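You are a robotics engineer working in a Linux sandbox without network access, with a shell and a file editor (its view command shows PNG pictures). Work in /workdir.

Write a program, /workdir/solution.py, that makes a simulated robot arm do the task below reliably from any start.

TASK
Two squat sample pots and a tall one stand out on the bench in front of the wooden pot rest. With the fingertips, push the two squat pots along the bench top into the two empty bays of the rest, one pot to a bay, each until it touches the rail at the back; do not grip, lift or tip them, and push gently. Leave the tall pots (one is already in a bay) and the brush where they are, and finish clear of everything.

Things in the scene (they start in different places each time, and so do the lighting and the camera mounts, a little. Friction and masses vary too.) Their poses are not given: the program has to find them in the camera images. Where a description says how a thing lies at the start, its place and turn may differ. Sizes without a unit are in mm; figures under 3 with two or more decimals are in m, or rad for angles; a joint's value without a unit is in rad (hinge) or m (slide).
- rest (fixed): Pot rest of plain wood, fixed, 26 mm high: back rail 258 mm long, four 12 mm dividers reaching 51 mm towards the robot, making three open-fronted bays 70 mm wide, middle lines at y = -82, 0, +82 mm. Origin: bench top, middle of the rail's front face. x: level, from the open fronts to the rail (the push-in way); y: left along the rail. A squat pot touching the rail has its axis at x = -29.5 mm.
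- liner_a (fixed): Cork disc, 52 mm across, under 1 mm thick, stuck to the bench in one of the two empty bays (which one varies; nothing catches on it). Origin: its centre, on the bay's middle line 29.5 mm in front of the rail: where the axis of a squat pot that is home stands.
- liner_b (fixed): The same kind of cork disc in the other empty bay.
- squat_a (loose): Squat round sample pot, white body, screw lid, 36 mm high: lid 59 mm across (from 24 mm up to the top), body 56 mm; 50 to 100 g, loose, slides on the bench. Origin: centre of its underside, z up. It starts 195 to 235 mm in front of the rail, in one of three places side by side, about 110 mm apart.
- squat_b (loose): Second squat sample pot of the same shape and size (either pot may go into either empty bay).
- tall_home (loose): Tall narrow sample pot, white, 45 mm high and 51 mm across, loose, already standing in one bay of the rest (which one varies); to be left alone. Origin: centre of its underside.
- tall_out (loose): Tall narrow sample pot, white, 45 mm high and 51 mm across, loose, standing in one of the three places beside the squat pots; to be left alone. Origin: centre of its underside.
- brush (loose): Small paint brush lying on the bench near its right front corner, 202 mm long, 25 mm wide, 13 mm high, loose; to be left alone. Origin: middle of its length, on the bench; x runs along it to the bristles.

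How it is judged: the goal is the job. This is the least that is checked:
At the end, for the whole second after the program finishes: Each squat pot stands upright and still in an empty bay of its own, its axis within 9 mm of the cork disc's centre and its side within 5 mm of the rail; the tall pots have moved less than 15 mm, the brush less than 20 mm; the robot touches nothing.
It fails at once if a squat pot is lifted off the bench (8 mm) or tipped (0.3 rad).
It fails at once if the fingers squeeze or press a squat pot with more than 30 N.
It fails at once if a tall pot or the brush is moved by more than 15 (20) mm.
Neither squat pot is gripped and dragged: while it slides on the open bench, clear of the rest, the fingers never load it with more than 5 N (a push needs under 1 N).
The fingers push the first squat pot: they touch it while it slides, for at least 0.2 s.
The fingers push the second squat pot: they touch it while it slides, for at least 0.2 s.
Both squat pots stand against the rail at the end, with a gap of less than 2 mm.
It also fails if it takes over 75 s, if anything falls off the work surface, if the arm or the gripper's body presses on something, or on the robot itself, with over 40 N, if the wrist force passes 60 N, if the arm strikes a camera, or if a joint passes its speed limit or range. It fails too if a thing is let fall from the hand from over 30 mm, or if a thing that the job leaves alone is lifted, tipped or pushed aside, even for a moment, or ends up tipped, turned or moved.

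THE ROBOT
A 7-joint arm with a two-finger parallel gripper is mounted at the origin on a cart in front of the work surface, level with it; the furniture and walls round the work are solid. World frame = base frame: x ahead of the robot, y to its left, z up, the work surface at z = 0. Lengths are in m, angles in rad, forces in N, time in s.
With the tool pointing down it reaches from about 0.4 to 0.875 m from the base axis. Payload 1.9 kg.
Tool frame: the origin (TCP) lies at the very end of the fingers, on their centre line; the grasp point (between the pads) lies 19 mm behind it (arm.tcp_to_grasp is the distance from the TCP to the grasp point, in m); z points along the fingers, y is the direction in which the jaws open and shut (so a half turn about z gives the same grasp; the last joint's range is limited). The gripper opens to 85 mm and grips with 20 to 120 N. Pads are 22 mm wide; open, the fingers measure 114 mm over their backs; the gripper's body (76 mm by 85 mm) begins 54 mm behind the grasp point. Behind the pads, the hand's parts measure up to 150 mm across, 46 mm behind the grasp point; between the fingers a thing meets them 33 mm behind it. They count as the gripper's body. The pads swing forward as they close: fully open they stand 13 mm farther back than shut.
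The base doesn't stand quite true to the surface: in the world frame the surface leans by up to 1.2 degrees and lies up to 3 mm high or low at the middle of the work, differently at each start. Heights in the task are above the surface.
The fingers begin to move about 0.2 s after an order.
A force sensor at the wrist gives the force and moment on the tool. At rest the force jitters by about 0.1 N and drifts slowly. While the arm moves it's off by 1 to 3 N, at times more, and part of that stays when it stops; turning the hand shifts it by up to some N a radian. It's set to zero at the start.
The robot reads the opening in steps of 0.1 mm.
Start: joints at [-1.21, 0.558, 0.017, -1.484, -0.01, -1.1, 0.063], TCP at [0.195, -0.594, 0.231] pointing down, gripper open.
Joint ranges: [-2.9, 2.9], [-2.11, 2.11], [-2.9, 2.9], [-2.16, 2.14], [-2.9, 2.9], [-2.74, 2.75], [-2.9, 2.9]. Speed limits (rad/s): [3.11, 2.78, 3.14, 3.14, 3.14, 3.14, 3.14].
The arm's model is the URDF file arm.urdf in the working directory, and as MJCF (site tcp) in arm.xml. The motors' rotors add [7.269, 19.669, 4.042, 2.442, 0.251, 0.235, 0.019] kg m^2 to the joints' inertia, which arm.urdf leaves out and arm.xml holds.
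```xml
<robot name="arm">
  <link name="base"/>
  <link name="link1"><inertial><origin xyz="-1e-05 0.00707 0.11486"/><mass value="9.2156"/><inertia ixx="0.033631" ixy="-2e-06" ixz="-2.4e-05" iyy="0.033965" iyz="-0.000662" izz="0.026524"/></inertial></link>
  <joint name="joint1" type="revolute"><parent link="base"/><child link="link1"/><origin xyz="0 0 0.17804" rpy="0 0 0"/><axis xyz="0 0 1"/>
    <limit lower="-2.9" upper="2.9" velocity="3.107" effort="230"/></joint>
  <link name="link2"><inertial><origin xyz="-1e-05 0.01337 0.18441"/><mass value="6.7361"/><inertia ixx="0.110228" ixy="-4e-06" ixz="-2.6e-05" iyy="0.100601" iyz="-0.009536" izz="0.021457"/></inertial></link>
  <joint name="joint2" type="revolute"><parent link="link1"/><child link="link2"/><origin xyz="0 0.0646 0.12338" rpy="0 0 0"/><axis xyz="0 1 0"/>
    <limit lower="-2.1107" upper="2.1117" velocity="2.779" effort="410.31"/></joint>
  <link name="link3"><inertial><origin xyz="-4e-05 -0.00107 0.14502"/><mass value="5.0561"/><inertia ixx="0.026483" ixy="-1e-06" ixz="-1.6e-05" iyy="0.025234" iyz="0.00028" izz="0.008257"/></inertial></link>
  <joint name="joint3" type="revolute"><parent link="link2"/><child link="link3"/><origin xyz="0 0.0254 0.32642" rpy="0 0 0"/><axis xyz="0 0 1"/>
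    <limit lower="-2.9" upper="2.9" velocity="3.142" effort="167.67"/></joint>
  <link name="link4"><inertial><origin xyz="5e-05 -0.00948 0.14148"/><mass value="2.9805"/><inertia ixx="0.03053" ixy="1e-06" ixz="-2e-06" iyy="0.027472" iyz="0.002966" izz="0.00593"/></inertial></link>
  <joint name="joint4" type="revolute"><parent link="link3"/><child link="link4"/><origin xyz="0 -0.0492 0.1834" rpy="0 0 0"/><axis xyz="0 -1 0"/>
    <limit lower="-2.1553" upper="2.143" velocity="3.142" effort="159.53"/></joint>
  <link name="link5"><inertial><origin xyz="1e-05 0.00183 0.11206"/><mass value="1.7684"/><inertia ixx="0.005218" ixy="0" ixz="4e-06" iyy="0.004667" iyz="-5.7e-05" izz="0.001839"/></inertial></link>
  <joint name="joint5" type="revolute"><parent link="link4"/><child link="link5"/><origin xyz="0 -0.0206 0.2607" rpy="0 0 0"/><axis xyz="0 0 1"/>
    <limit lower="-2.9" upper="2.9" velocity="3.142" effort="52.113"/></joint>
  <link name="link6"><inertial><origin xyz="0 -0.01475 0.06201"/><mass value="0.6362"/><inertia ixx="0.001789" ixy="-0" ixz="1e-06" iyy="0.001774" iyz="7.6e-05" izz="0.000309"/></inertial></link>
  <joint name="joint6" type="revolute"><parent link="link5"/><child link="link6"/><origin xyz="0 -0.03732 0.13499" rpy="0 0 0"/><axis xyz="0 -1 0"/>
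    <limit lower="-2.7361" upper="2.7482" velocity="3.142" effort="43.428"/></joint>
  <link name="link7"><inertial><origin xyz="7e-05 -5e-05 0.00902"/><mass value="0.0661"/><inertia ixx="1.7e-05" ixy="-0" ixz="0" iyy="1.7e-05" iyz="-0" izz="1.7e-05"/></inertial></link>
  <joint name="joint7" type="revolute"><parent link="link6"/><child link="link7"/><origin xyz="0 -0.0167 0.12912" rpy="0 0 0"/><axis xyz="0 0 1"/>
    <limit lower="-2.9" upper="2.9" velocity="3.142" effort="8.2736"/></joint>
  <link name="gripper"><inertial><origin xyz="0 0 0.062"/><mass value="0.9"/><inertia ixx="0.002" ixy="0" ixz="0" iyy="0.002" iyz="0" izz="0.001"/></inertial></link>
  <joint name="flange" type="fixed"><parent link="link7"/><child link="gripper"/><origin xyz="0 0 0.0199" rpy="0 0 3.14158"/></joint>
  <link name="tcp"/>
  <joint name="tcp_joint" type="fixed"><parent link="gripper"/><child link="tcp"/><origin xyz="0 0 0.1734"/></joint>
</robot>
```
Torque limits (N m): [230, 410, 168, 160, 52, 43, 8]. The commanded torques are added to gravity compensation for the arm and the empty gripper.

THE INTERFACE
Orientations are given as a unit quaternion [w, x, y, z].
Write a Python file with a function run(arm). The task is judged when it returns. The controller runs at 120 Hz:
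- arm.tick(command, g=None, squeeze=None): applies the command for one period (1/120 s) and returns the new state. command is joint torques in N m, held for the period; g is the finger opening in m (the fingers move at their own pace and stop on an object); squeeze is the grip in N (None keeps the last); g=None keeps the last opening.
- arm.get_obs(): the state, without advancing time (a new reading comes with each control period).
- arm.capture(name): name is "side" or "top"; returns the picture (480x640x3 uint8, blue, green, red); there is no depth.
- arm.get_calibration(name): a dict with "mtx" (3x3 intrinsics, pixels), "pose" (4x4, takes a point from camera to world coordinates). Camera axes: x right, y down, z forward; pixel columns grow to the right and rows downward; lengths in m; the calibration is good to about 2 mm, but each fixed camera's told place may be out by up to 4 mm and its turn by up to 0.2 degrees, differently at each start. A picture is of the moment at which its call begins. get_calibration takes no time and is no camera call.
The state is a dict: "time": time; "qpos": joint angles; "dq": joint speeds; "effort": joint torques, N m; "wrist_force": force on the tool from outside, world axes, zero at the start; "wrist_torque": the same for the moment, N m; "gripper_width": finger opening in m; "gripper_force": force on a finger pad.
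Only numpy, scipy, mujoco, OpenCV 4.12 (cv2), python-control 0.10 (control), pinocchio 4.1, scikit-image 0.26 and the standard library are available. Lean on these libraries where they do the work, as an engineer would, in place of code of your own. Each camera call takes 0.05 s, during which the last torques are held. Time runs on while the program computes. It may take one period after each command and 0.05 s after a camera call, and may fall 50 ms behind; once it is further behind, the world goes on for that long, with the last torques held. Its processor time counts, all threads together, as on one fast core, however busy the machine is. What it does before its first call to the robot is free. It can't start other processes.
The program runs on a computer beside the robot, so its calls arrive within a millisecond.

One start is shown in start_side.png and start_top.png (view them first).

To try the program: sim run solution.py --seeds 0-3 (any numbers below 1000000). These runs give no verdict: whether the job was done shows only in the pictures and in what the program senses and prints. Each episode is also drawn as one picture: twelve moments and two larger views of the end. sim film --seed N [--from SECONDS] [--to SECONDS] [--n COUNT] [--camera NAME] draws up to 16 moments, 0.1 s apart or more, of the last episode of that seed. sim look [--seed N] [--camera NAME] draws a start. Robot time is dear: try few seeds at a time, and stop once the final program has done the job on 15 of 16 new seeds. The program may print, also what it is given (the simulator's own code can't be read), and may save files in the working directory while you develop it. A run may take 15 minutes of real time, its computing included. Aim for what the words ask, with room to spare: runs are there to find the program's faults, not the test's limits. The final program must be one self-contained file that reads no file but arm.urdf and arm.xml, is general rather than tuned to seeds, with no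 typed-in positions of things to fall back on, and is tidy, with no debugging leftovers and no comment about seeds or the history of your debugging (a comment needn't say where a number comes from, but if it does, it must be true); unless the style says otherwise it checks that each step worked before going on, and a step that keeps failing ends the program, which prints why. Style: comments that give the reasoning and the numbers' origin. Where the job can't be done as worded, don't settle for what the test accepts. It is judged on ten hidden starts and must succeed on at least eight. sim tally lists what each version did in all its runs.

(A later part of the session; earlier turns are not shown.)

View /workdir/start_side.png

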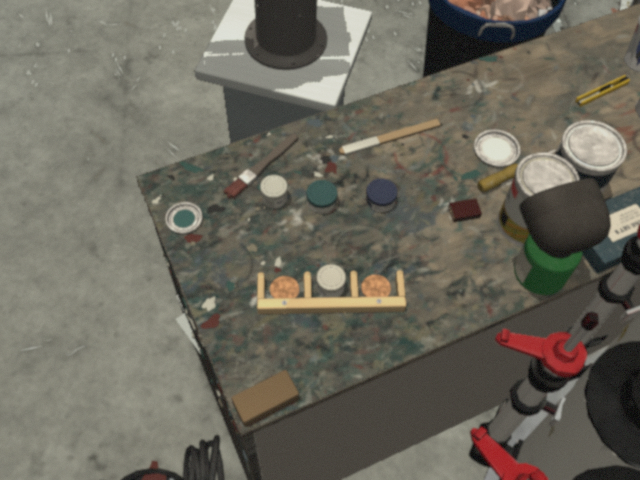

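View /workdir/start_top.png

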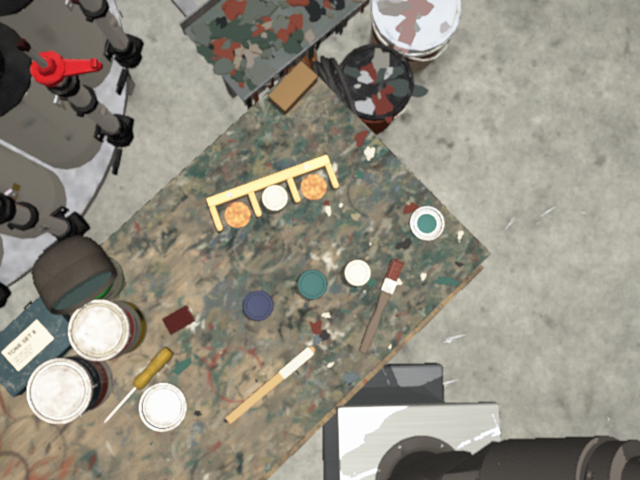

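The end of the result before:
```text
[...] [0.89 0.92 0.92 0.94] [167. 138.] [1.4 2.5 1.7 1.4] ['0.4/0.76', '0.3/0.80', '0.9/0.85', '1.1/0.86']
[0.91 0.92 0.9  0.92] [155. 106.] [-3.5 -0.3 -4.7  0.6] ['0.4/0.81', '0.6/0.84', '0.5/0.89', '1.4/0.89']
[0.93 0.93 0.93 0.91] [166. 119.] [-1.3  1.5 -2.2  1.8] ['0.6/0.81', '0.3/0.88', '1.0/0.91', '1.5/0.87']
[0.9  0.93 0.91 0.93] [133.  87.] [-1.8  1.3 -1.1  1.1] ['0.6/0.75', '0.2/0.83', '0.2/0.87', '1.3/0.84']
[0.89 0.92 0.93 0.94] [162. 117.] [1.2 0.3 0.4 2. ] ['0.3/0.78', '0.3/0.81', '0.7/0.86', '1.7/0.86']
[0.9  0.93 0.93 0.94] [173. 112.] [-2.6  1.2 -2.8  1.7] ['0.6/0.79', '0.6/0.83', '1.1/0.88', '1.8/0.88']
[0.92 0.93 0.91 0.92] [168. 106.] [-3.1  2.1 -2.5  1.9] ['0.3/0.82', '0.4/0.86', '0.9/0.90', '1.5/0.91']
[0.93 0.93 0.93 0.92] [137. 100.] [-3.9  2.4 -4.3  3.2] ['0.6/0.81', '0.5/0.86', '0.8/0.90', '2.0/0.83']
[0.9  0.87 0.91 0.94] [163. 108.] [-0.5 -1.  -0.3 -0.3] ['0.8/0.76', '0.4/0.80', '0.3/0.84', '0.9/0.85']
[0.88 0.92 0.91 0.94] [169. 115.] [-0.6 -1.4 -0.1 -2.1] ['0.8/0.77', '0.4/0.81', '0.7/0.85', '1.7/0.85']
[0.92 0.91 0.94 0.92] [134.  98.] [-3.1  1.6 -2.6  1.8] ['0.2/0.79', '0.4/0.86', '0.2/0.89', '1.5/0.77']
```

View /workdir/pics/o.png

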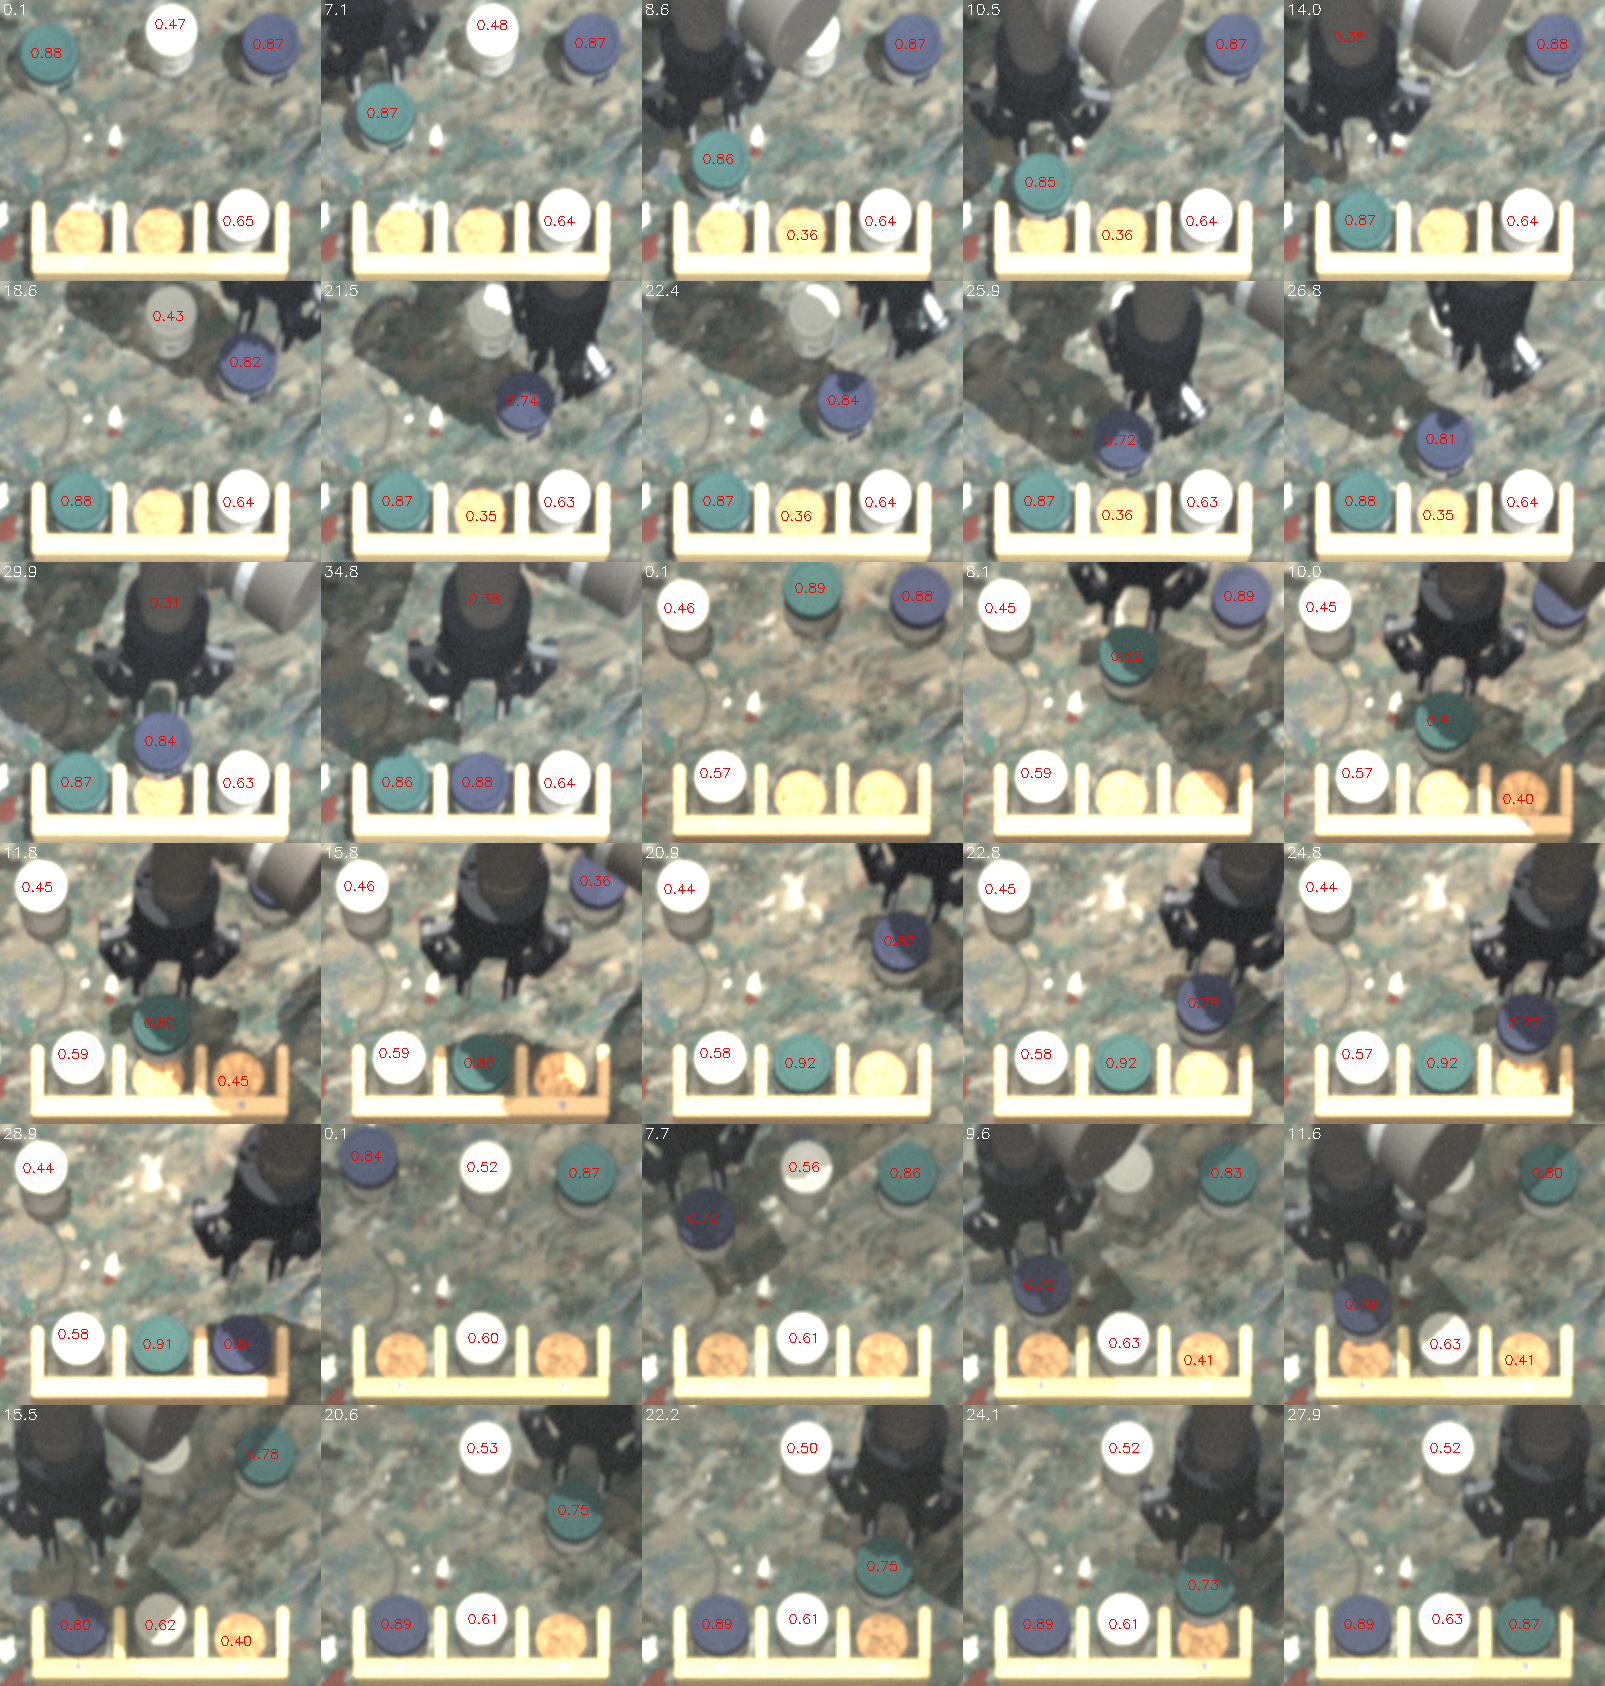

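```bash
cd /workdir; sed -i 's/^MIN_DISC_SCORE = 0.5 .*/MIN_DISC_SCORE = 0.5  # in the pictures, lids score about 0.7 or more, cork discs about 0.4/' solution.py; mv logs/* old/ --backup=numbered
cat solution.py hooks.py > devA.py; cat >> devA.py <<'E'
_i=Job.__init__
def init(s,r):
    _i(s,r);s.rest_seen[:2]+=0.011*unit(s.rest[2]+2.0);s.rest=s.rest_seen.copy()
Job.__init__=init
E
cat solution.py hooks.py > devB.py; cat >> devB.py <<'E'
_i=Job.__init__
def init(s,r):
    _i(s,r);s.squat=[p+[0,d] for p,d in zip(s.squat,(0.024,-0.024))]
Job.__init__=init
E
sim run devA.py --seeds 6; sim run devB.py --seeds 7
```

```text
seed 6: ran (36.68 s, 0.22 s of it while the program computed)
  peaks (forces smoothed over 0.04 s; joint_speed as a share of its limit): {'wrist_N': 3.22, 'joint_speed': 0.47}
  printed:
      7.8 check_nested [-151.8 -102.4] -> [-154.3  -91.6] reg [ 6.8 -8.8]
      9.6 check_nested [-90. -82.] -> [-89.8 -81.7] reg [ 6.8 -8.9]
     11.7 check_nested [-70. -82.] -> [-70.1 -82.2] reg [ 6.7 -8.6]
     15.6 deliver [-213.6 -122.8] -> [-30.5 -81.9] reg [ 6.7 -8.6]
     21.1 check_nested [-181.9   80.9] -> [-182.9   81.9] reg [ 8. -9.]
     22.9 check_nested [-136.4   40.9] -> [-136.1   40.6] reg [ 7.6 -8.6]
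     24.6 check_nested [-90.   0.] -> [-89.3  -0. ] reg [ 6.9 -8.7]
     27.2 check_nested [-70.   0.] -> [-69.8   0.1] reg [ 6.8 -8.7]
     31.1 deliver [-227.9  121.4] -> [-30.3  -0.3] reg [ 6.8 -8.7]
    Bay at y = -82 mm: pot seen (-0.1, -0.7) mm from home.
    Bay at y = 0 mm: pot seen (-0.4, -0.8) mm from home.
    Done: both squat pots touched the rail and the tall pots have not moved.
seed 6 drawn, picture: /workdir/pics/film_21_6.png
1 run
seed 7: ran (39.59 s, 0.38 s of it while the program computed)
  peaks (forces smoothed over 0.04 s; joint_speed as a share of its limit): {'wrist_N': 3.31, 'joint_speed': 0.47}
  printed:
    Bay at y = -82 mm: no route to the bay keeps clear of the other pots.
      7.9 check_nested [-152.5  -91.5] -> [-150.9  -91.1] reg [-1.3 -1.1]
      9.7 check_nested [-90. -82.] -> [-90.4 -82.1] reg [-0.8 -0.8]
     11.6 check_nested [-70. -82.] -> [-70.3 -82. ] reg [-0.6 -0.6]
     15.6 deliver [-216.4  -77.5] -> [-30.4 -82.3] reg [-0.6 -0.6]
    Bay at y = 0 mm: the pot has slipped off the fingertips.
     27.2 check_nested [-90.   0.] -> [-90.8   0.4] reg [ 0.3 -0.4]
     30.1 check_nested [-70.   0.] -> [-69.9  -0.1] reg [ 0.1 -0.3]
     34.0 deliver [-210.9  100.2] -> [-31.2  -0.1] reg [ 0.1 -0.3]
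    Bay at y = -82 mm: pot seen (-0.8, -0.3) mm from home.
    Bay at y = 0 mm: pot seen (-0.2, -0.4) mm from home.
    Done: both squat pots touched the rail and the tall pots have not moved.
seed 7 drawn, picture: /workdir/pics/film_22_7.png
1 run
```

View /workdir/pics/film_22_7.png

```bash
cd /workdir; cat solution.py; python3 -m pyflakes solution.py 2>/dev/null; awk 'length>100' solution.py
```

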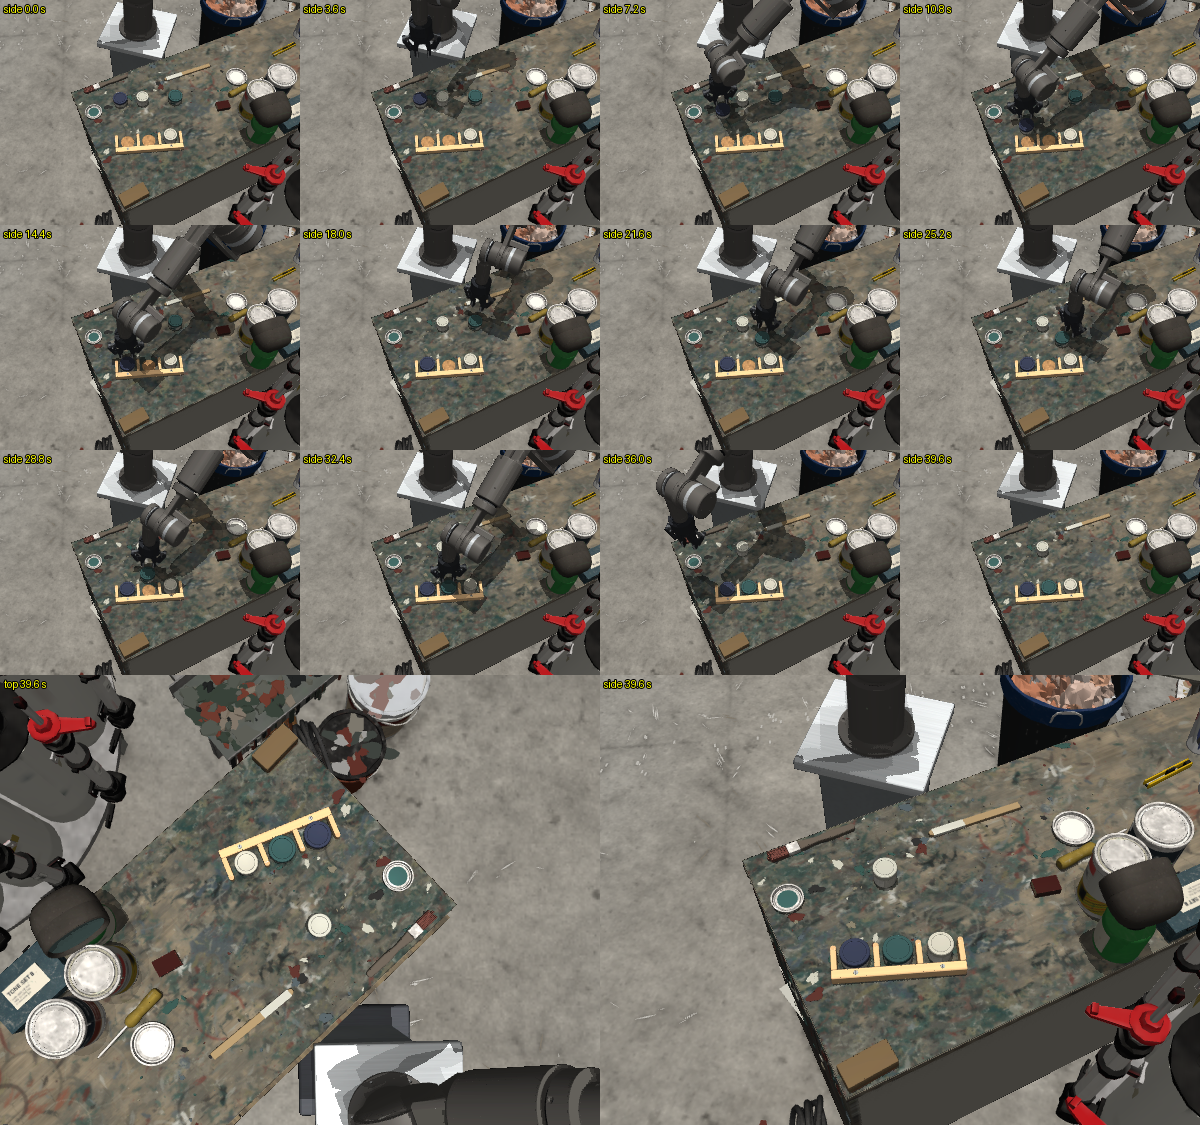

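```text
"""Push the two squat pots into the two empty bays of the pot rest.

The jaws stand part open and point straight down, so that a pot's lid nests
against the two fingertips as in a V-block: it follows a straight push without
being held.  The top camera maps the scene once.  The side camera, which can see
past the hand, checks the pot after every stroke; as the kinematics say where a
nested pot is, each such look also measures the cameras' error against the arm.
The last millimetres to the rail are made by feel.

Units are m, rad, N and s.  A pose is (x, y, yaw).  Pots and routes are kept in
the rest's frame: origin on the rail's front face, x into the bays, y to the left.
"""
import itertools

import cv2
import mujoco
import numpy as np
from scipy.interpolate import CubicSpline
from scipy.optimize import minimize
from scipy.spatial.transform import Rotation

# Sizes from the task description.
REST_H, RAIL_HALF_LEN = 0.026, 0.129
DIVIDER_LEN, DIVIDER_HALF = 0.051, 0.006
DIVIDER_Y = (-0.123, -0.041, 0.041, 0.123)
BAY_Y = (-0.082, 0.0, 0.082)
POT_R, TALL_R, TALL_H = 0.0295, 0.0255, 0.045
HOME_X = -POT_R
PAD_WIDTH, PAD_THICK = 0.022, (0.114 - 0.085) / 2
DT = 1 / 120

RAIL_DEPTH = 0.018  # measured in the top picture; serves only the coarse search
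LID_Z = 0.032       # a lid's outline runs partly at its top (36 mm), partly at its foot (24 mm)
MIN_DISC_SCORE = 0.5  # in the pictures, lids score about 0.7 or more, cork discs about 0.4

# The fingers touch the lid 33 degrees to either side of the push: wide enough to
# catch a pot 10 mm off line, too blunt a wedge for the pot to jam in.
JAW_GAP = 0.032
SEAT = np.sqrt(POT_R**2 - (JAW_GAP / 2)**2) + PAD_WIDTH / 2  # TCP to a nested pot's axis

# The bench may be about 7 mm off level at the ends of the work.  This height keeps
# the tips above the brush (13 mm) and still well below the top of the lid.
PUSH_Z = 0.020
HOVER_Z = 0.080        # well over the tall pots
CAMERA_ERROR = 0.014   # 4 mm of place, 5 mm from the turn, 2 mm calibration, 3 mm from bench height
LANDING_GAP = 0.020    # the fingers come down this far behind a pot: more than CAMERA_ERROR
TURN_GAP = 0.006       # and keep this far off it while they swing round to a new heading
GATE_X = (-0.110, -0.100, -0.090)  # where a pot may line up with its bay, clear of the dividers
MOUTH_X = -0.070       # last look: a pot here clears the dividers even if 12 mm off line
STROKE = 0.080         # the longest push between two looks

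# Speeds are means over a move; the peak is 1.9 times as high.
FREE_SPEED, PUSH_SPEED, TURN_SPEED = 0.15, 0.04, 0.8
CREEP_SPEED = 0.005    # constant; the force then grows by tenths of a newton per period
RAIL_FORCE = 2.5       # rise over the sliding force (under 1 N) that shows the rail is met
BUMP_FORCE = 8.0       # the sensor errs by 3 N or more in motion; this much is a collision

# With joint 3 here the elbow swings out to the left, and the upright tool reaches
# in to 0.35 m from the base, as it must behind the nearest pots.
ELBOW = -0.9


class Failure(Exception):
    """A step did not work; the message says why."""


# ---------------------------------------------------------------- plane geometry

def unit(angle):
    return np.array([np.cos(angle), np.sin(angle)])


def bearing(vector):
    return np.arctan2(vector[1], vector[0])


def from_frame(pose, xy):
    """Points given in the frame at `pose`, expressed in that frame's parent."""
    c, s = unit(pose[2])
    return np.asarray(xy) @ [[c, s], [-s, c]] + pose[:2]


def grid(x_range, y_range, step):
    xs, ys = (np.arange(lo, hi + step / 2, step) for lo, hi in (x_range, y_range))
    return np.stack(np.meshgrid(xs, ys, indexing="ij"), -1)


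def square(half_count, step):
    span = (-half_count * step, half_count * step)
    return grid(span, span, step)


# ------------------------------------------------------------------------ vision

class Picture:
    """A camera picture that can be sampled at points in the world."""

    def __init__(self, image, calibration):
        self.image = image.astype(np.float32)
        self.mtx, self.pose = calibration["mtx"], calibration["pose"]

    def colours(self, xy, z):
        """BGR at a 2-D array of world points at height z."""
        points = np.concatenate([xy, np.full(xy.shape[:-1] + (1,), z)], -1)
        rays = (points - self.pose[:3, 3]) @ self.pose[:3, :3] @ self.mtx.T
        pixels = (rays[..., :2] / rays[..., 2:]).astype(np.float32)
        return cv2.remap(self.image, pixels, None, cv2.INTER_LINEAR,
                         borderMode=cv2.BORDER_REPLICATE)

    def wood(self, xy):
        """High on the rest's top face, which is yellower and brighter than the bench."""
        blue, green, red = np.moveaxis(self.colours(xy, REST_H), -1, 0)
        return np.maximum(np.minimum(green, red) - blue, 0) + green


def find_rest(picture):
    """Rough world pose of the rest: where a comb shape stands out most from its border."""
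    step, half = 0.004, 36
    points = grid((0.1, 1.0), (-0.9, 0.9), step)
    wood = cv2.GaussianBlur(picture.wood(points), (0, 0), 0.5)
    best, pose = -np.inf, None
    for yaw in np.radians(np.arange(-90, 91, 3)):  # the bays open towards the robot
        x, y = np.moveaxis(from_frame([0, 0, -yaw], square(half, step)), -1, 0)
        rail = (x >= 0) & (x <= RAIL_DEPTH) & (abs(y) <= RAIL_HALF_LEN)
        dividers = ((x < 0) & (x >= -DIVIDER_LEN)
                    & (abs(y[..., None] - DIVIDER_Y).min(-1) <= DIVIDER_HALF))
        comb = (rail | dividers).astype(np.float32)
        # The border is 8 mm wide, which keeps it off the cork discs.
        border = cv2.dilate(comb, cv2.getStructuringElement(cv2.MORPH_ELLIPSE, (5, 5))) - comb
        _, contrast, _, (col, row) = cv2.minMaxLoc(
            cv2.matchTemplate(wood, comb / comb.sum() - border / border.sum(), cv2.TM_CCORR))
        if contrast > best:
            best, pose = contrast, np.append(points[row + half, col + half], yaw)
    return pose


def fit_rest(picture, guess):
    """World pose of the rest as this camera sees it, from the edges of its top face."""
    edges = []  # point and outward normal
    for y in DIVIDER_Y:
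        edges += [(x, y + side * DIVIDER_HALF, 0, side)
                  for x in np.arange(-0.044, -0.005, 0.003) for side in (-1, 1)]
        edges += [(-DIVIDER_LEN, y + dy, -1, 0) for dy in (-0.002, 0, 0.002)]
    for y in BAY_Y:  # the rail's front edge, only in the corners, away from cork and pot
        edges += [(0, y + side * dy, -1, 0)
                  for dy in np.arange(0.020, 0.031, 0.002) for side in (-1, 1)]
    points, normals = np.hsplit(np.array(edges), 2)
    scale = np.array([0.001, 0.001, 0.01])  # each moves the edges by about 1 mm

    def cost(shift, reach):
        probes = np.stack([points - reach * normals, points + reach * normals])
        inside, outside = picture.wood(from_frame(guess + shift * scale, probes))
        return (outside - inside).mean()

    # Start from the best whole-step shift, as the two cameras may differ by a divider's width.
    shifts = [np.append(xy, 0) for xy in square(7, 3.0).reshape(-1, 2)]
    shift = min(shifts, key=lambda s: cost(s, 0.005))
    for reach, size in ((0.005, 3.0), (0.002, 1.0)):
        simplex = shift + size * np.eye(4, 3)
        fit = minimize(cost, shift, args=(reach,), method="Nelder-Mead",
                       options={"initial_simplex": simplex, "xatol": 0.05, "fatol": 0.05})
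        shift = fit.x
    if -fit.fun < 30:  # grey levels; the real rest gives 80 or more
        raise Failure("the rest is not to be seen in the picture")
    return guess + shift * scale


def disc_scores(picture, rest, x_range, y_range, radius, z):
    """Rest-frame points, and how like the centre of a plain round lid each one looks.

    The score (at most 1) is the share of the rim with an edge running along it, less
    the share of the inside where the hue changes.  It needs no knowledge of the lid's
    colour, and the hand's shadow or a finger on the rim lowers it only a little.
    """
    step = 0.001
    half = int(radius / step) + 4
    pad = np.array([-half, half]) * step
    points = grid(x_range + pad, y_range + pad, step)
    # In logarithms a shadow changes the grey level but hardly the hue.  Hue counts
    # triple, as a dark lid differs from the bench more in hue than in brightness.
    colour = np.log(picture.colours(from_frame(rest, points), z) + 10)
    grey = colour.mean(-1, keepdims=True)
    layers = cv2.GaussianBlur(np.concatenate([3 * (colour - grey), grey], -1), (0, 0), 1.2)
    gx = cv2.Sobel(layers, -1, 0, 1, scale=1 / 8)
    gy = cv2.Sobel(layers, -1, 1, 0, scale=1 / 8)
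    xx, yy, xy = (gx * gx).sum(-1), (gy * gy).sum(-1), (gx * gy).sum(-1)
    weight = 1 / (xx + yy + 0.025**2)  # every edge clearly above the noise counts alike
    # Smoothed further, or the noise on a dark lid would pass for a pattern.
    hue_edges = sum((cv2.GaussianBlur(g[..., :3], (0, 0), 2.0)**2).sum(-1) for g in (gx, gy))

    offsets = np.moveaxis(square(half, step), -1, 0)
    distance, angle = np.hypot(*offsets), bearing(offsets)
    rim = np.exp(-0.5 * ((distance - radius) / 0.0012)**2)
    rim /= rim.sum()
    inside = (distance < radius - 0.010).astype(float)  # clear of the rim's blur
    scores = (cv2.filter2D((xx - yy) * weight, -1, rim * np.cos(2 * angle))
              + cv2.filter2D(2 * xy * weight, -1, rim * np.sin(2 * angle))
              - cv2.filter2D(hue_edges / (hue_edges + 0.03**2), -1, inside / inside.sum()))
    crop = np.s_[half:-half, half:-half]
    return points[crop].reshape(-1, 2), scores[crop].ravel()


def find_lid(picture, rest, near, reach, radius=POT_R, z=LID_Z):
    """Rest-frame centre of the lid within `reach` of `near`, or None."""
    span = np.array([-reach, reach])
    points, scores = disc_scores(picture, rest, near[0] + span, near[1] + span, radius, z)
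    if scores.max() < MIN_DISC_SCORE:
        return None
    peak = scores > 0.9 * scores.max()
    return np.average(points[peak], axis=0, weights=scores[peak] - 0.9 * scores.max())


def mean_colour(picture, rest, centre, z):
    return picture.colours(from_frame(rest, centre + square(6, 0.002)), z).mean((0, 1))


def find_pots(picture, rest):
    """The squat pots, the tall pots and the empty bays' y, all in the rest's frame."""
    # The row of three stands 195 to 235 mm before the rail, about 110 mm apart.
    row = (-0.255, -0.175), (-0.16, 0.16)
    points, squat_scores = disc_scores(picture, rest, *row, POT_R, LID_Z)
    _, tall_scores = disc_scores(picture, rest, *row, TALL_R, TALL_H)
    scores, found = np.maximum(squat_scores, tall_scores), []
    for _ in range(3):
        if scores.max() < MIN_DISC_SCORE:
            raise Failure(f"only {len(found)} of the three pots can be seen on the bench")
        found.append(points[scores.argmax()])
        scores[np.linalg.norm(points - found[-1], axis=1) < 2 * TALL_R] = 0
    # The tall pot has the white top; in the bays, blue tells white from cork.
    *squat, tall = sorted(found, key=lambda p: mean_colour(picture, rest, p, TALL_H).min())
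    *empty, taken = sorted(BAY_Y, key=lambda y: mean_colour(picture, rest, (HOME_X, y), 0)[0])
    squat = [find_lid(picture, rest, p, 0.008) for p in squat]
    tall = [find_lid(picture, rest, p, 0.012, TALL_R, TALL_H) for p in (tall, (HOME_X, taken))]
    if any(p is None for p in squat + tall):
        raise Failure("the pots' lids do not have the sizes that their colours promise")
    return squat, tall, empty


def check_home(picture, rest, bay_y):
    """Where the pot in this bay stands, provided that it is at the back of the bay."""
    pot = find_lid(picture, rest, (HOME_X, bay_y), 0.02)
    # A picture is good to about 1 mm; the touch on the rail is the finer test.
    if pot is None or pot[0] < HOME_X - 0.003 or abs(pot[1] - bay_y) > 0.007:
        raise Failure("the pot is not at the back of its bay")
    return pot


# ---------------------------------------------------------------- route planning

def clearance(route, obstacles):
    """Least gap between the obstacles (centre, radius) and the pot or fingers on a route."""
    legs = np.diff(route, axis=0)
    headings = bearing(legs.T)
    t = np.linspace(0, 1, 12)[:, None]
    poses = []  # where a nested pot's axis would be, and the heading
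    for i, heading in enumerate(headings):
        gap = TURN_GAP if i else LANDING_GAP
        first = route[i] - gap * unit(heading)
        poses.append(np.hstack([first + t * (route[i + 1] - first), heading + 0 * t]))
        if i:
            swing = np.linspace(headings[i - 1], heading, len(t))
            poses.append(np.column_stack([route[i] - gap * unit(swing).T, swing]))
    poses = np.vstack(poses)
    centres, ahead, left = poses[:, :2], unit(poses[:, 2]).T, unit(poses[:, 2] + np.pi / 2).T
    fingers = np.vstack([centres - SEAT * ahead + side * (JAW_GAP + PAD_THICK) / 2 * left
                         for side in (-1, 1)])
    pots = np.vstack([start + t * leg for start, leg in zip(route, legs)])
    bodies = (pots, POT_R), (fingers, np.hypot(PAD_WIDTH, PAD_THICK) / 2)
    return min(np.linalg.norm(points - centre, axis=1).min() - size - radius
               for points, size in bodies for centre, radius in obstacles)


def plan_route(pot, bay_y, obstacles):
    """(cost, corners) of the best way from `pot` to its home, in straight legs."""
    home = np.array([HOME_X, bay_y])
    if pot[0] > GATE_X[0] - 0.02 and abs(pot[1] - bay_y) < 0.012:
        routes = [[pot, home]]  # already lined up
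    else:
        # One more corner lets the pot draw out of the row before it crosses over.
        corners = [pot + length * unit(angle) for length in (0.045, 0.065, 0.085)
                   for angle in np.radians(np.arange(-45, 46, 15))]
        routes = [[pot, (x, bay_y), home] for x in GATE_X if pot[0] < x]
        routes += [[pot, corner, (x, bay_y), home] for x in GATE_X for corner in corners
                   if corner[0] < x - 0.025]
    dividers = [((DIVIDER_HALF - DIVIDER_LEN, y), DIVIDER_HALF) for y in DIVIDER_Y]

    def cost(route):
        """Length, with each corner as dear as 50 mm, and gaps under 22 mm far dearer."""
        gap = clearance(route, obstacles)
        if len(route) > 2:  # the last leg runs between the dividers on purpose
            gap = min(gap, clearance(route[:-1], dividers))
        if gap < 0.005:
            return np.inf
        length = np.linalg.norm(np.diff(route, axis=0), axis=1).sum()
        return length + 0.05 * len(route) + 20 * max(0.022 - gap, 0)

    return min(((cost(route), route) for route in map(np.array, routes)),
               key=lambda pair: pair[0], default=(np.inf, None))


def plan_job(squat, tall, empty):
    """The (pot, bay y) pairs, in the order that makes the two routes cheapest."""
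    fixed = [(p, TALL_R) for p in tall]

    def cost(job):
        (first, first_y), (second, second_y) = job
        return (plan_route(first, first_y, fixed + [(second, POT_R)])[0]
                + plan_route(second, second_y, fixed + [((HOME_X, first_y), POT_R)])[0])

    pairs = zip(sorted(squat, key=lambda p: p[1]), sorted(empty))  # so that the ways don't cross
    return min(itertools.permutations(pairs), key=cost)


# ------------------------------------------------------------------- arm control

def smooth_steps(duration):
    """Progress from 0 to 1 with least jerk, one value per control period."""
    t = np.linspace(0, 1, int(duration / DT) + 2)
    return t**3 * (10 - 15 * t + 6 * t**2)


class Robot:
    """Computed-torque control of the arm.  A tool pose is (x, y, z, yaw), pointing down."""

    OMEGA = 25.0  # rad/s: one period's delay costs only 12 degrees of phase here
    # Joint friction, dry (N m) and viscous (N m s), fitted to the torques that steady moves
    # of this arm needed.  The dry part is rounded down: too much would make a joint lurch.
    DRY = np.array([13.0, 21.0, 11.0, 13.0, 3.8, 1.85, 0.52])
    VISCOUS = np.array([12.0, 25.0, 7.0, 7.5, 2.5, 0.4, 0.2])

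    def __init__(self, arm):
        self.arm = arm
        self.model = mujoco.MjModel.from_xml_path("arm.xml")
        self.model.opt.gravity[:] = 0  # the robot compensates gravity itself
        self.data = mujoco.MjData(self.model)
        self.obs = arm.get_obs()
        self.q = self.obs["qpos"].copy()  # commanded joint angles
        self.integral = np.zeros(7)       # torque that makes up for what the model misses
        self.force = np.zeros(3)          # wrist force, smoothed

    def kinematics(self, q):
        self.data.qpos[:] = q
        mujoco.mj_kinematics(self.model, self.data)
        mujoco.mj_comPos(self.model, self.data)
        return self.data.site_xpos[0].copy(), self.data.site_xmat[0].reshape(3, 3).copy()

    def tool_pose(self, q):
        position, axes = self.kinematics(q)
        return np.append(position, bearing(axes[:, 0]))

    def inverse(self, pose, seed):
        """Joint angles for a tool pose, by Newton's method, with joint 3 kept as in the seed."""
        q, free = seed.copy(), [0, 1, 3, 4, 5, 6]
        c, s = unit(pose[3])
        wanted = np.array([[c, s, 0], [s, -c, 0], [0, 0, -1]])
        jacobian = np.zeros((6, 7))
        for _ in range(60):
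            position, axes = self.kinematics(q)
            error = np.append(pose[:3] - position,
                              Rotation.from_matrix(wanted @ axes.T).as_rotvec())
            if abs(error).max() < 1e-6:
                if np.all(abs(q) < abs(self.model.jnt_range).min(1) - 0.02):
                    return q
                break
            mujoco.mj_jacSite(self.model, self.data, jacobian[:3], jacobian[3:], 0)
            step = np.linalg.solve(jacobian[:, free], error)
            q[free] += step / max(1, abs(step).max() / 0.3)
        raise Failure(f"the tool pose {np.round(pose, 3)} is out of reach")

    def servo(self, q, dq=0.0, ddq=0.0):
        """Track the given joint state for one period."""
        self.q = q
        self.data.qpos[:], self.data.qvel[:] = self.obs["qpos"], dq
        mujoco.mj_forward(self.model, self.data)
        error, w = q - self.obs["qpos"], self.OMEGA
        feedback = w**2 * error + 1.6 * w * (dq - self.obs["dq"])
        torque, growth = np.zeros(7), np.zeros(7)
        mujoco.mj_mulM(self.model, self.data, torque, ddq + feedback)
        mujoco.mj_mulM(self.model, self.data, growth, 0.2 * w**3 * error)
        # Kept below the dry friction, so that it cannot make a resting joint hunt.
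        self.integral = np.clip(self.integral + growth * DT, -0.7 * self.DRY, 0.7 * self.DRY)
        friction = self.DRY * np.tanh(dq / 0.002) + self.VISCOUS * dq
        self.obs = self.arm.tick(torque + self.data.qfrc_bias + friction + self.integral,
                                 g=JAW_GAP)
        self.force += 0.3 * (self.obs["wrist_force"] - self.force)

    def hold(self, duration):
        for _ in range(round(duration / DT)):
            self.servo(self.q)

    def follow(self, knots, progress, stop):
        """Run through the joint-space knots; True if `stop()` ended the move early."""
        path = CubicSpline(np.linspace(0, 1, len(knots)), knots)(progress)
        speeds = np.gradient(path, DT, axis=0)
        for q, dq, ddq in zip(path, speeds, np.gradient(speeds, DT, axis=0)):
            self.servo(q, dq, ddq)
            if stop():
                return True
        return False

    def knots(self, poses):
        knots = [self.q]
        for pose in poses:
            knots.append(self.inverse(pose, knots[-1]))
        return knots[1:]

    def move(self, poses, duration, limit=BUMP_FORCE):
        """Move smoothly through evenly spaced tool poses, watching for collisions."""
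        start = self.force.copy()
        if self.follow(self.knots(poses), smooth_steps(duration),
                       lambda: np.linalg.norm(self.force - start) > limit):
            raise Failure("the hand met something unexpected")

    def line(self, goal, speed, limit=BUMP_FORCE):
        start = self.tool_pose(self.q)
        change = goal - start
        duration = max(np.linalg.norm(change[:3]) / speed, abs(change[3]) / TURN_SPEED, 0.5)
        self.move(np.linspace(start, goal, 8), duration, limit)

    def creep(self, direction, distance):
        """Creep along a level unit vector; True if something firm stopped the hand."""
        start = self.tool_pose(self.q)
        goal = start + np.append(distance * direction, [0, 0])
        before = self.force.copy()
        return self.follow(self.knots(np.linspace(start, goal, 4)),
                           np.linspace(0, 1, int(distance / CREEP_SPEED / DT)),
                           lambda: (before - self.force)[:2] @ direction > RAIL_FORCE)

    def swing(self, q):
        """A joint-space move, for the open air above the bench."""
        self.follow([self.q, q], smooth_steps(0.6 + abs(q - self.q).max()), lambda: False)
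        self.hold(0.2)

    def relax(self):
        """Command no torque: gravity compensation and friction keep a resting arm still."""
        self.obs = self.arm.tick(np.zeros(7))

    def picture(self, name):
        self.relax()  # the last torque is held during the picture and the work on it
        return Picture(self.arm.capture(name), self.arm.get_calibration(name))


# ----------------------------------------------------------------------- the job

class Job:
    def __init__(self, robot):
        self.robot = robot
        self.start_q, self.travel_z = robot.q, robot.tool_pose(robot.q)[2]
        top, side = robot.picture("top"), robot.picture("side")
        # Each camera has its own error, so each measures pots from its own view of the rest.
        self.rest_top = fit_rest(top, find_rest(top))
        self.rest_side = fit_rest(side, self.rest_top)
        self.rest_seen = (self.rest_top + self.rest_side) / 2
        self.rest = self.rest_seen.copy()  # where the arm finds it; see check_nested
        self.squat, self.tall, self.empty = find_pots(top, self.rest_top)

    def tool_behind(self, pot, heading, gap=0.0, z=PUSH_Z):
        """Tool pose with the fingers `gap` short of nesting the pot."""
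        xy = from_frame(self.rest, pot - (SEAT + gap) * unit(heading))
        return np.append(xy, [z, self.rest[2] + heading])

    def check_nested(self, expected):
        """Confirm that the pot has come along, and register the rest to the arm by it."""
        robot = self.robot
        robot.hold(0.15)
        tool = robot.tool_pose(robot.obs["qpos"])
        pot = find_lid(robot.picture("side"), self.rest_side, expected, 0.025)
        if pot is None:
            raise Failure("the pot is not in front of the fingers")
        rest = self.rest.copy()
        rest[:2] += tool[:2] + SEAT * unit(tool[3]) - from_frame(rest, pot)
        if np.linalg.norm(rest[:2] - self.rest_seen[:2]) > CAMERA_ERROR:
            raise Failure("the pot has slipped off the fingertips")
        self.rest = rest
        return pot

    def cross_to_bench(self, pot):
        """Swing over to the pot at the starting height, far above the clutter."""
        pose = self.tool_behind(pot, 0.0, LANDING_GAP, self.travel_z)
        posture = np.array([bearing(pose) + 0.6, 0.7, ELBOW, -1.8, 0.8, -0.9, -0.5])  # elbow up
        self.robot.swing(self.robot.inverse(pose, posture))

    def leave_bench(self):
        pose = self.robot.tool_pose(self.robot.q)
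        pose[2] = self.travel_z
        self.robot.line(pose, FREE_SPEED, np.inf)
        self.robot.swing(self.start_q)

    def land(self, pot, heading):
        self.robot.line(self.tool_behind(pot, heading, LANDING_GAP, HOVER_Z), FREE_SPEED)
        self.robot.line(self.tool_behind(pot, heading, LANDING_GAP), FREE_SPEED / 3)

    def turn(self, pot, heading):
        """Let go of the pot and swing the fingers round it to a new heading."""
        robot = self.robot
        present = robot.tool_pose(robot.q)[3] - self.rest[2]
        robot.line(self.tool_behind(pot, present, TURN_GAP), PUSH_SPEED)
        robot.move([self.tool_behind(pot, h, TURN_GAP) for h in np.linspace(present, heading, 10)],
                   0.3 + abs(heading - present) / TURN_SPEED)

    def push(self, pot, goal, heading):
        """Push the pot to `goal` in strokes, each aimed afresh; return where it is seen."""
        for left in range(int(np.ceil(np.linalg.norm(goal - pot) / STROKE)), 0, -1):
            target = pot + (goal - pot) / left
            self.robot.line(self.tool_behind(target, heading), PUSH_SPEED)
            pot = self.check_nested(target)
        return pot

    def withdraw(self):
        """Draw back from the pot, then rise clear.  Unguarded, as it may undo a bump."""
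        robot = self.robot
        pose = robot.tool_pose(robot.q)
        if pose[2] < HOVER_Z - 0.001:
            pose[:3] += np.append(-0.010 * unit(pose[3]), 0.002)
            robot.line(pose, PUSH_SPEED, np.inf)
            pose[2] = HOVER_Z
            robot.line(pose, FREE_SPEED / 2, np.inf)

    def push_home(self, pot, bay_y, obstacles):
        cost, route = plan_route(pot, bay_y, obstacles)
        if not np.isfinite(cost):
            raise Failure("no route to the bay keeps clear of the other pots")
        headings = [*bearing(np.diff(route[:-1], axis=0).T), 0.0]  # square to the rail at last
        self.land(pot, headings[0])
        for corner, heading, next_heading in zip(route[1:], headings, headings[1:]):
            pot = self.push(pot, corner, heading)
            self.turn(pot, next_heading)
        if pot[0] < MOUTH_X - 0.01:
            pot = self.push(pot, np.array([MOUTH_X, bay_y]), 0.0)
            if abs(pot[1] - bay_y) > 0.005:  # the bay leaves 5.5 mm to either side
                raise Failure("the pot is not lined up with its bay")
        # The looks place the rail to about 2 mm; stop well short of it and feel for it.
        self.robot.line(self.tool_behind(route[-1], 0.0, gap=0.007), PUSH_SPEED)
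        self.robot.hold(0.2)
        if not self.robot.creep(unit(self.rest[2]), 0.016):
            raise Failure("the rail was not felt")
        self.withdraw()

    def deliver(self, pot, bay_y, obstacles):
        """Get one pot home; after a miss, find it again and start over from there."""
        for _ in range(3):
            try:
                self.push_home(pot, bay_y, obstacles)
                return check_home(self.robot.picture("side"), self.rest_side, bay_y)
            except Failure as failure:
                print(f"Bay at y = {bay_y * 1000:.0f} mm: {failure}.")
                pot = self.find_again(obstacles)
        raise Failure("three tries did not get the pot home")

    def find_again(self, obstacles):
        """With the hand out of the way, the one squat lid that is not among the obstacles."""
        self.withdraw()
        points, scores = disc_scores(self.robot.picture("side"), self.rest_side,
                                     (-0.26, -0.02), (-0.2, 0.2), POT_R, LID_Z)
        for centre, _ in obstacles:
            scores[np.linalg.norm(points - centre, axis=1) < 0.04] = 0
        if scores.max() < MIN_DISC_SCORE:
            raise Failure("the pot cannot be found again")
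        return points[scores.argmax()]

    def inspect(self):
        """With the arm gone, let the top camera confirm the result."""
        top = self.robot.picture("top")
        for bay_y in sorted(self.empty):
            dx, dy = 1000 * (check_home(top, self.rest_top, bay_y) - (HOME_X, bay_y))
            print(f"Bay at y = {bay_y * 1000:.0f} mm: pot seen ({dx:.1f}, {dy:.1f}) mm from home.")
        for before in self.tall:
            after = find_lid(top, self.rest_top, before, 0.012, TALL_R, TALL_H)
            if after is None or np.linalg.norm(after - before) > 0.002:
                raise Failure("a tall pot has been moved")

    def run(self):
        (first, first_y), (second, second_y) = plan_job(self.squat, self.tall, self.empty)
        tall = [(p, TALL_R) for p in self.tall]
        self.cross_to_bench(first)
        first = self.deliver(first, first_y, tall + [(second, POT_R)])
        self.deliver(second, second_y, tall + [(first, POT_R)])
        self.leave_bench()
        self.inspect()


def run(arm):
    cv2.setNumThreads(1)
    robot = Robot(arm)
    try:
        Job(robot).run()
        print("Done: both squat pots touched the rail and the tall pots have not moved.")
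    except Failure as failure:
        print(f"Stopped: {failure}.")
    robot.hold(0.2)
    robot.relax()
```

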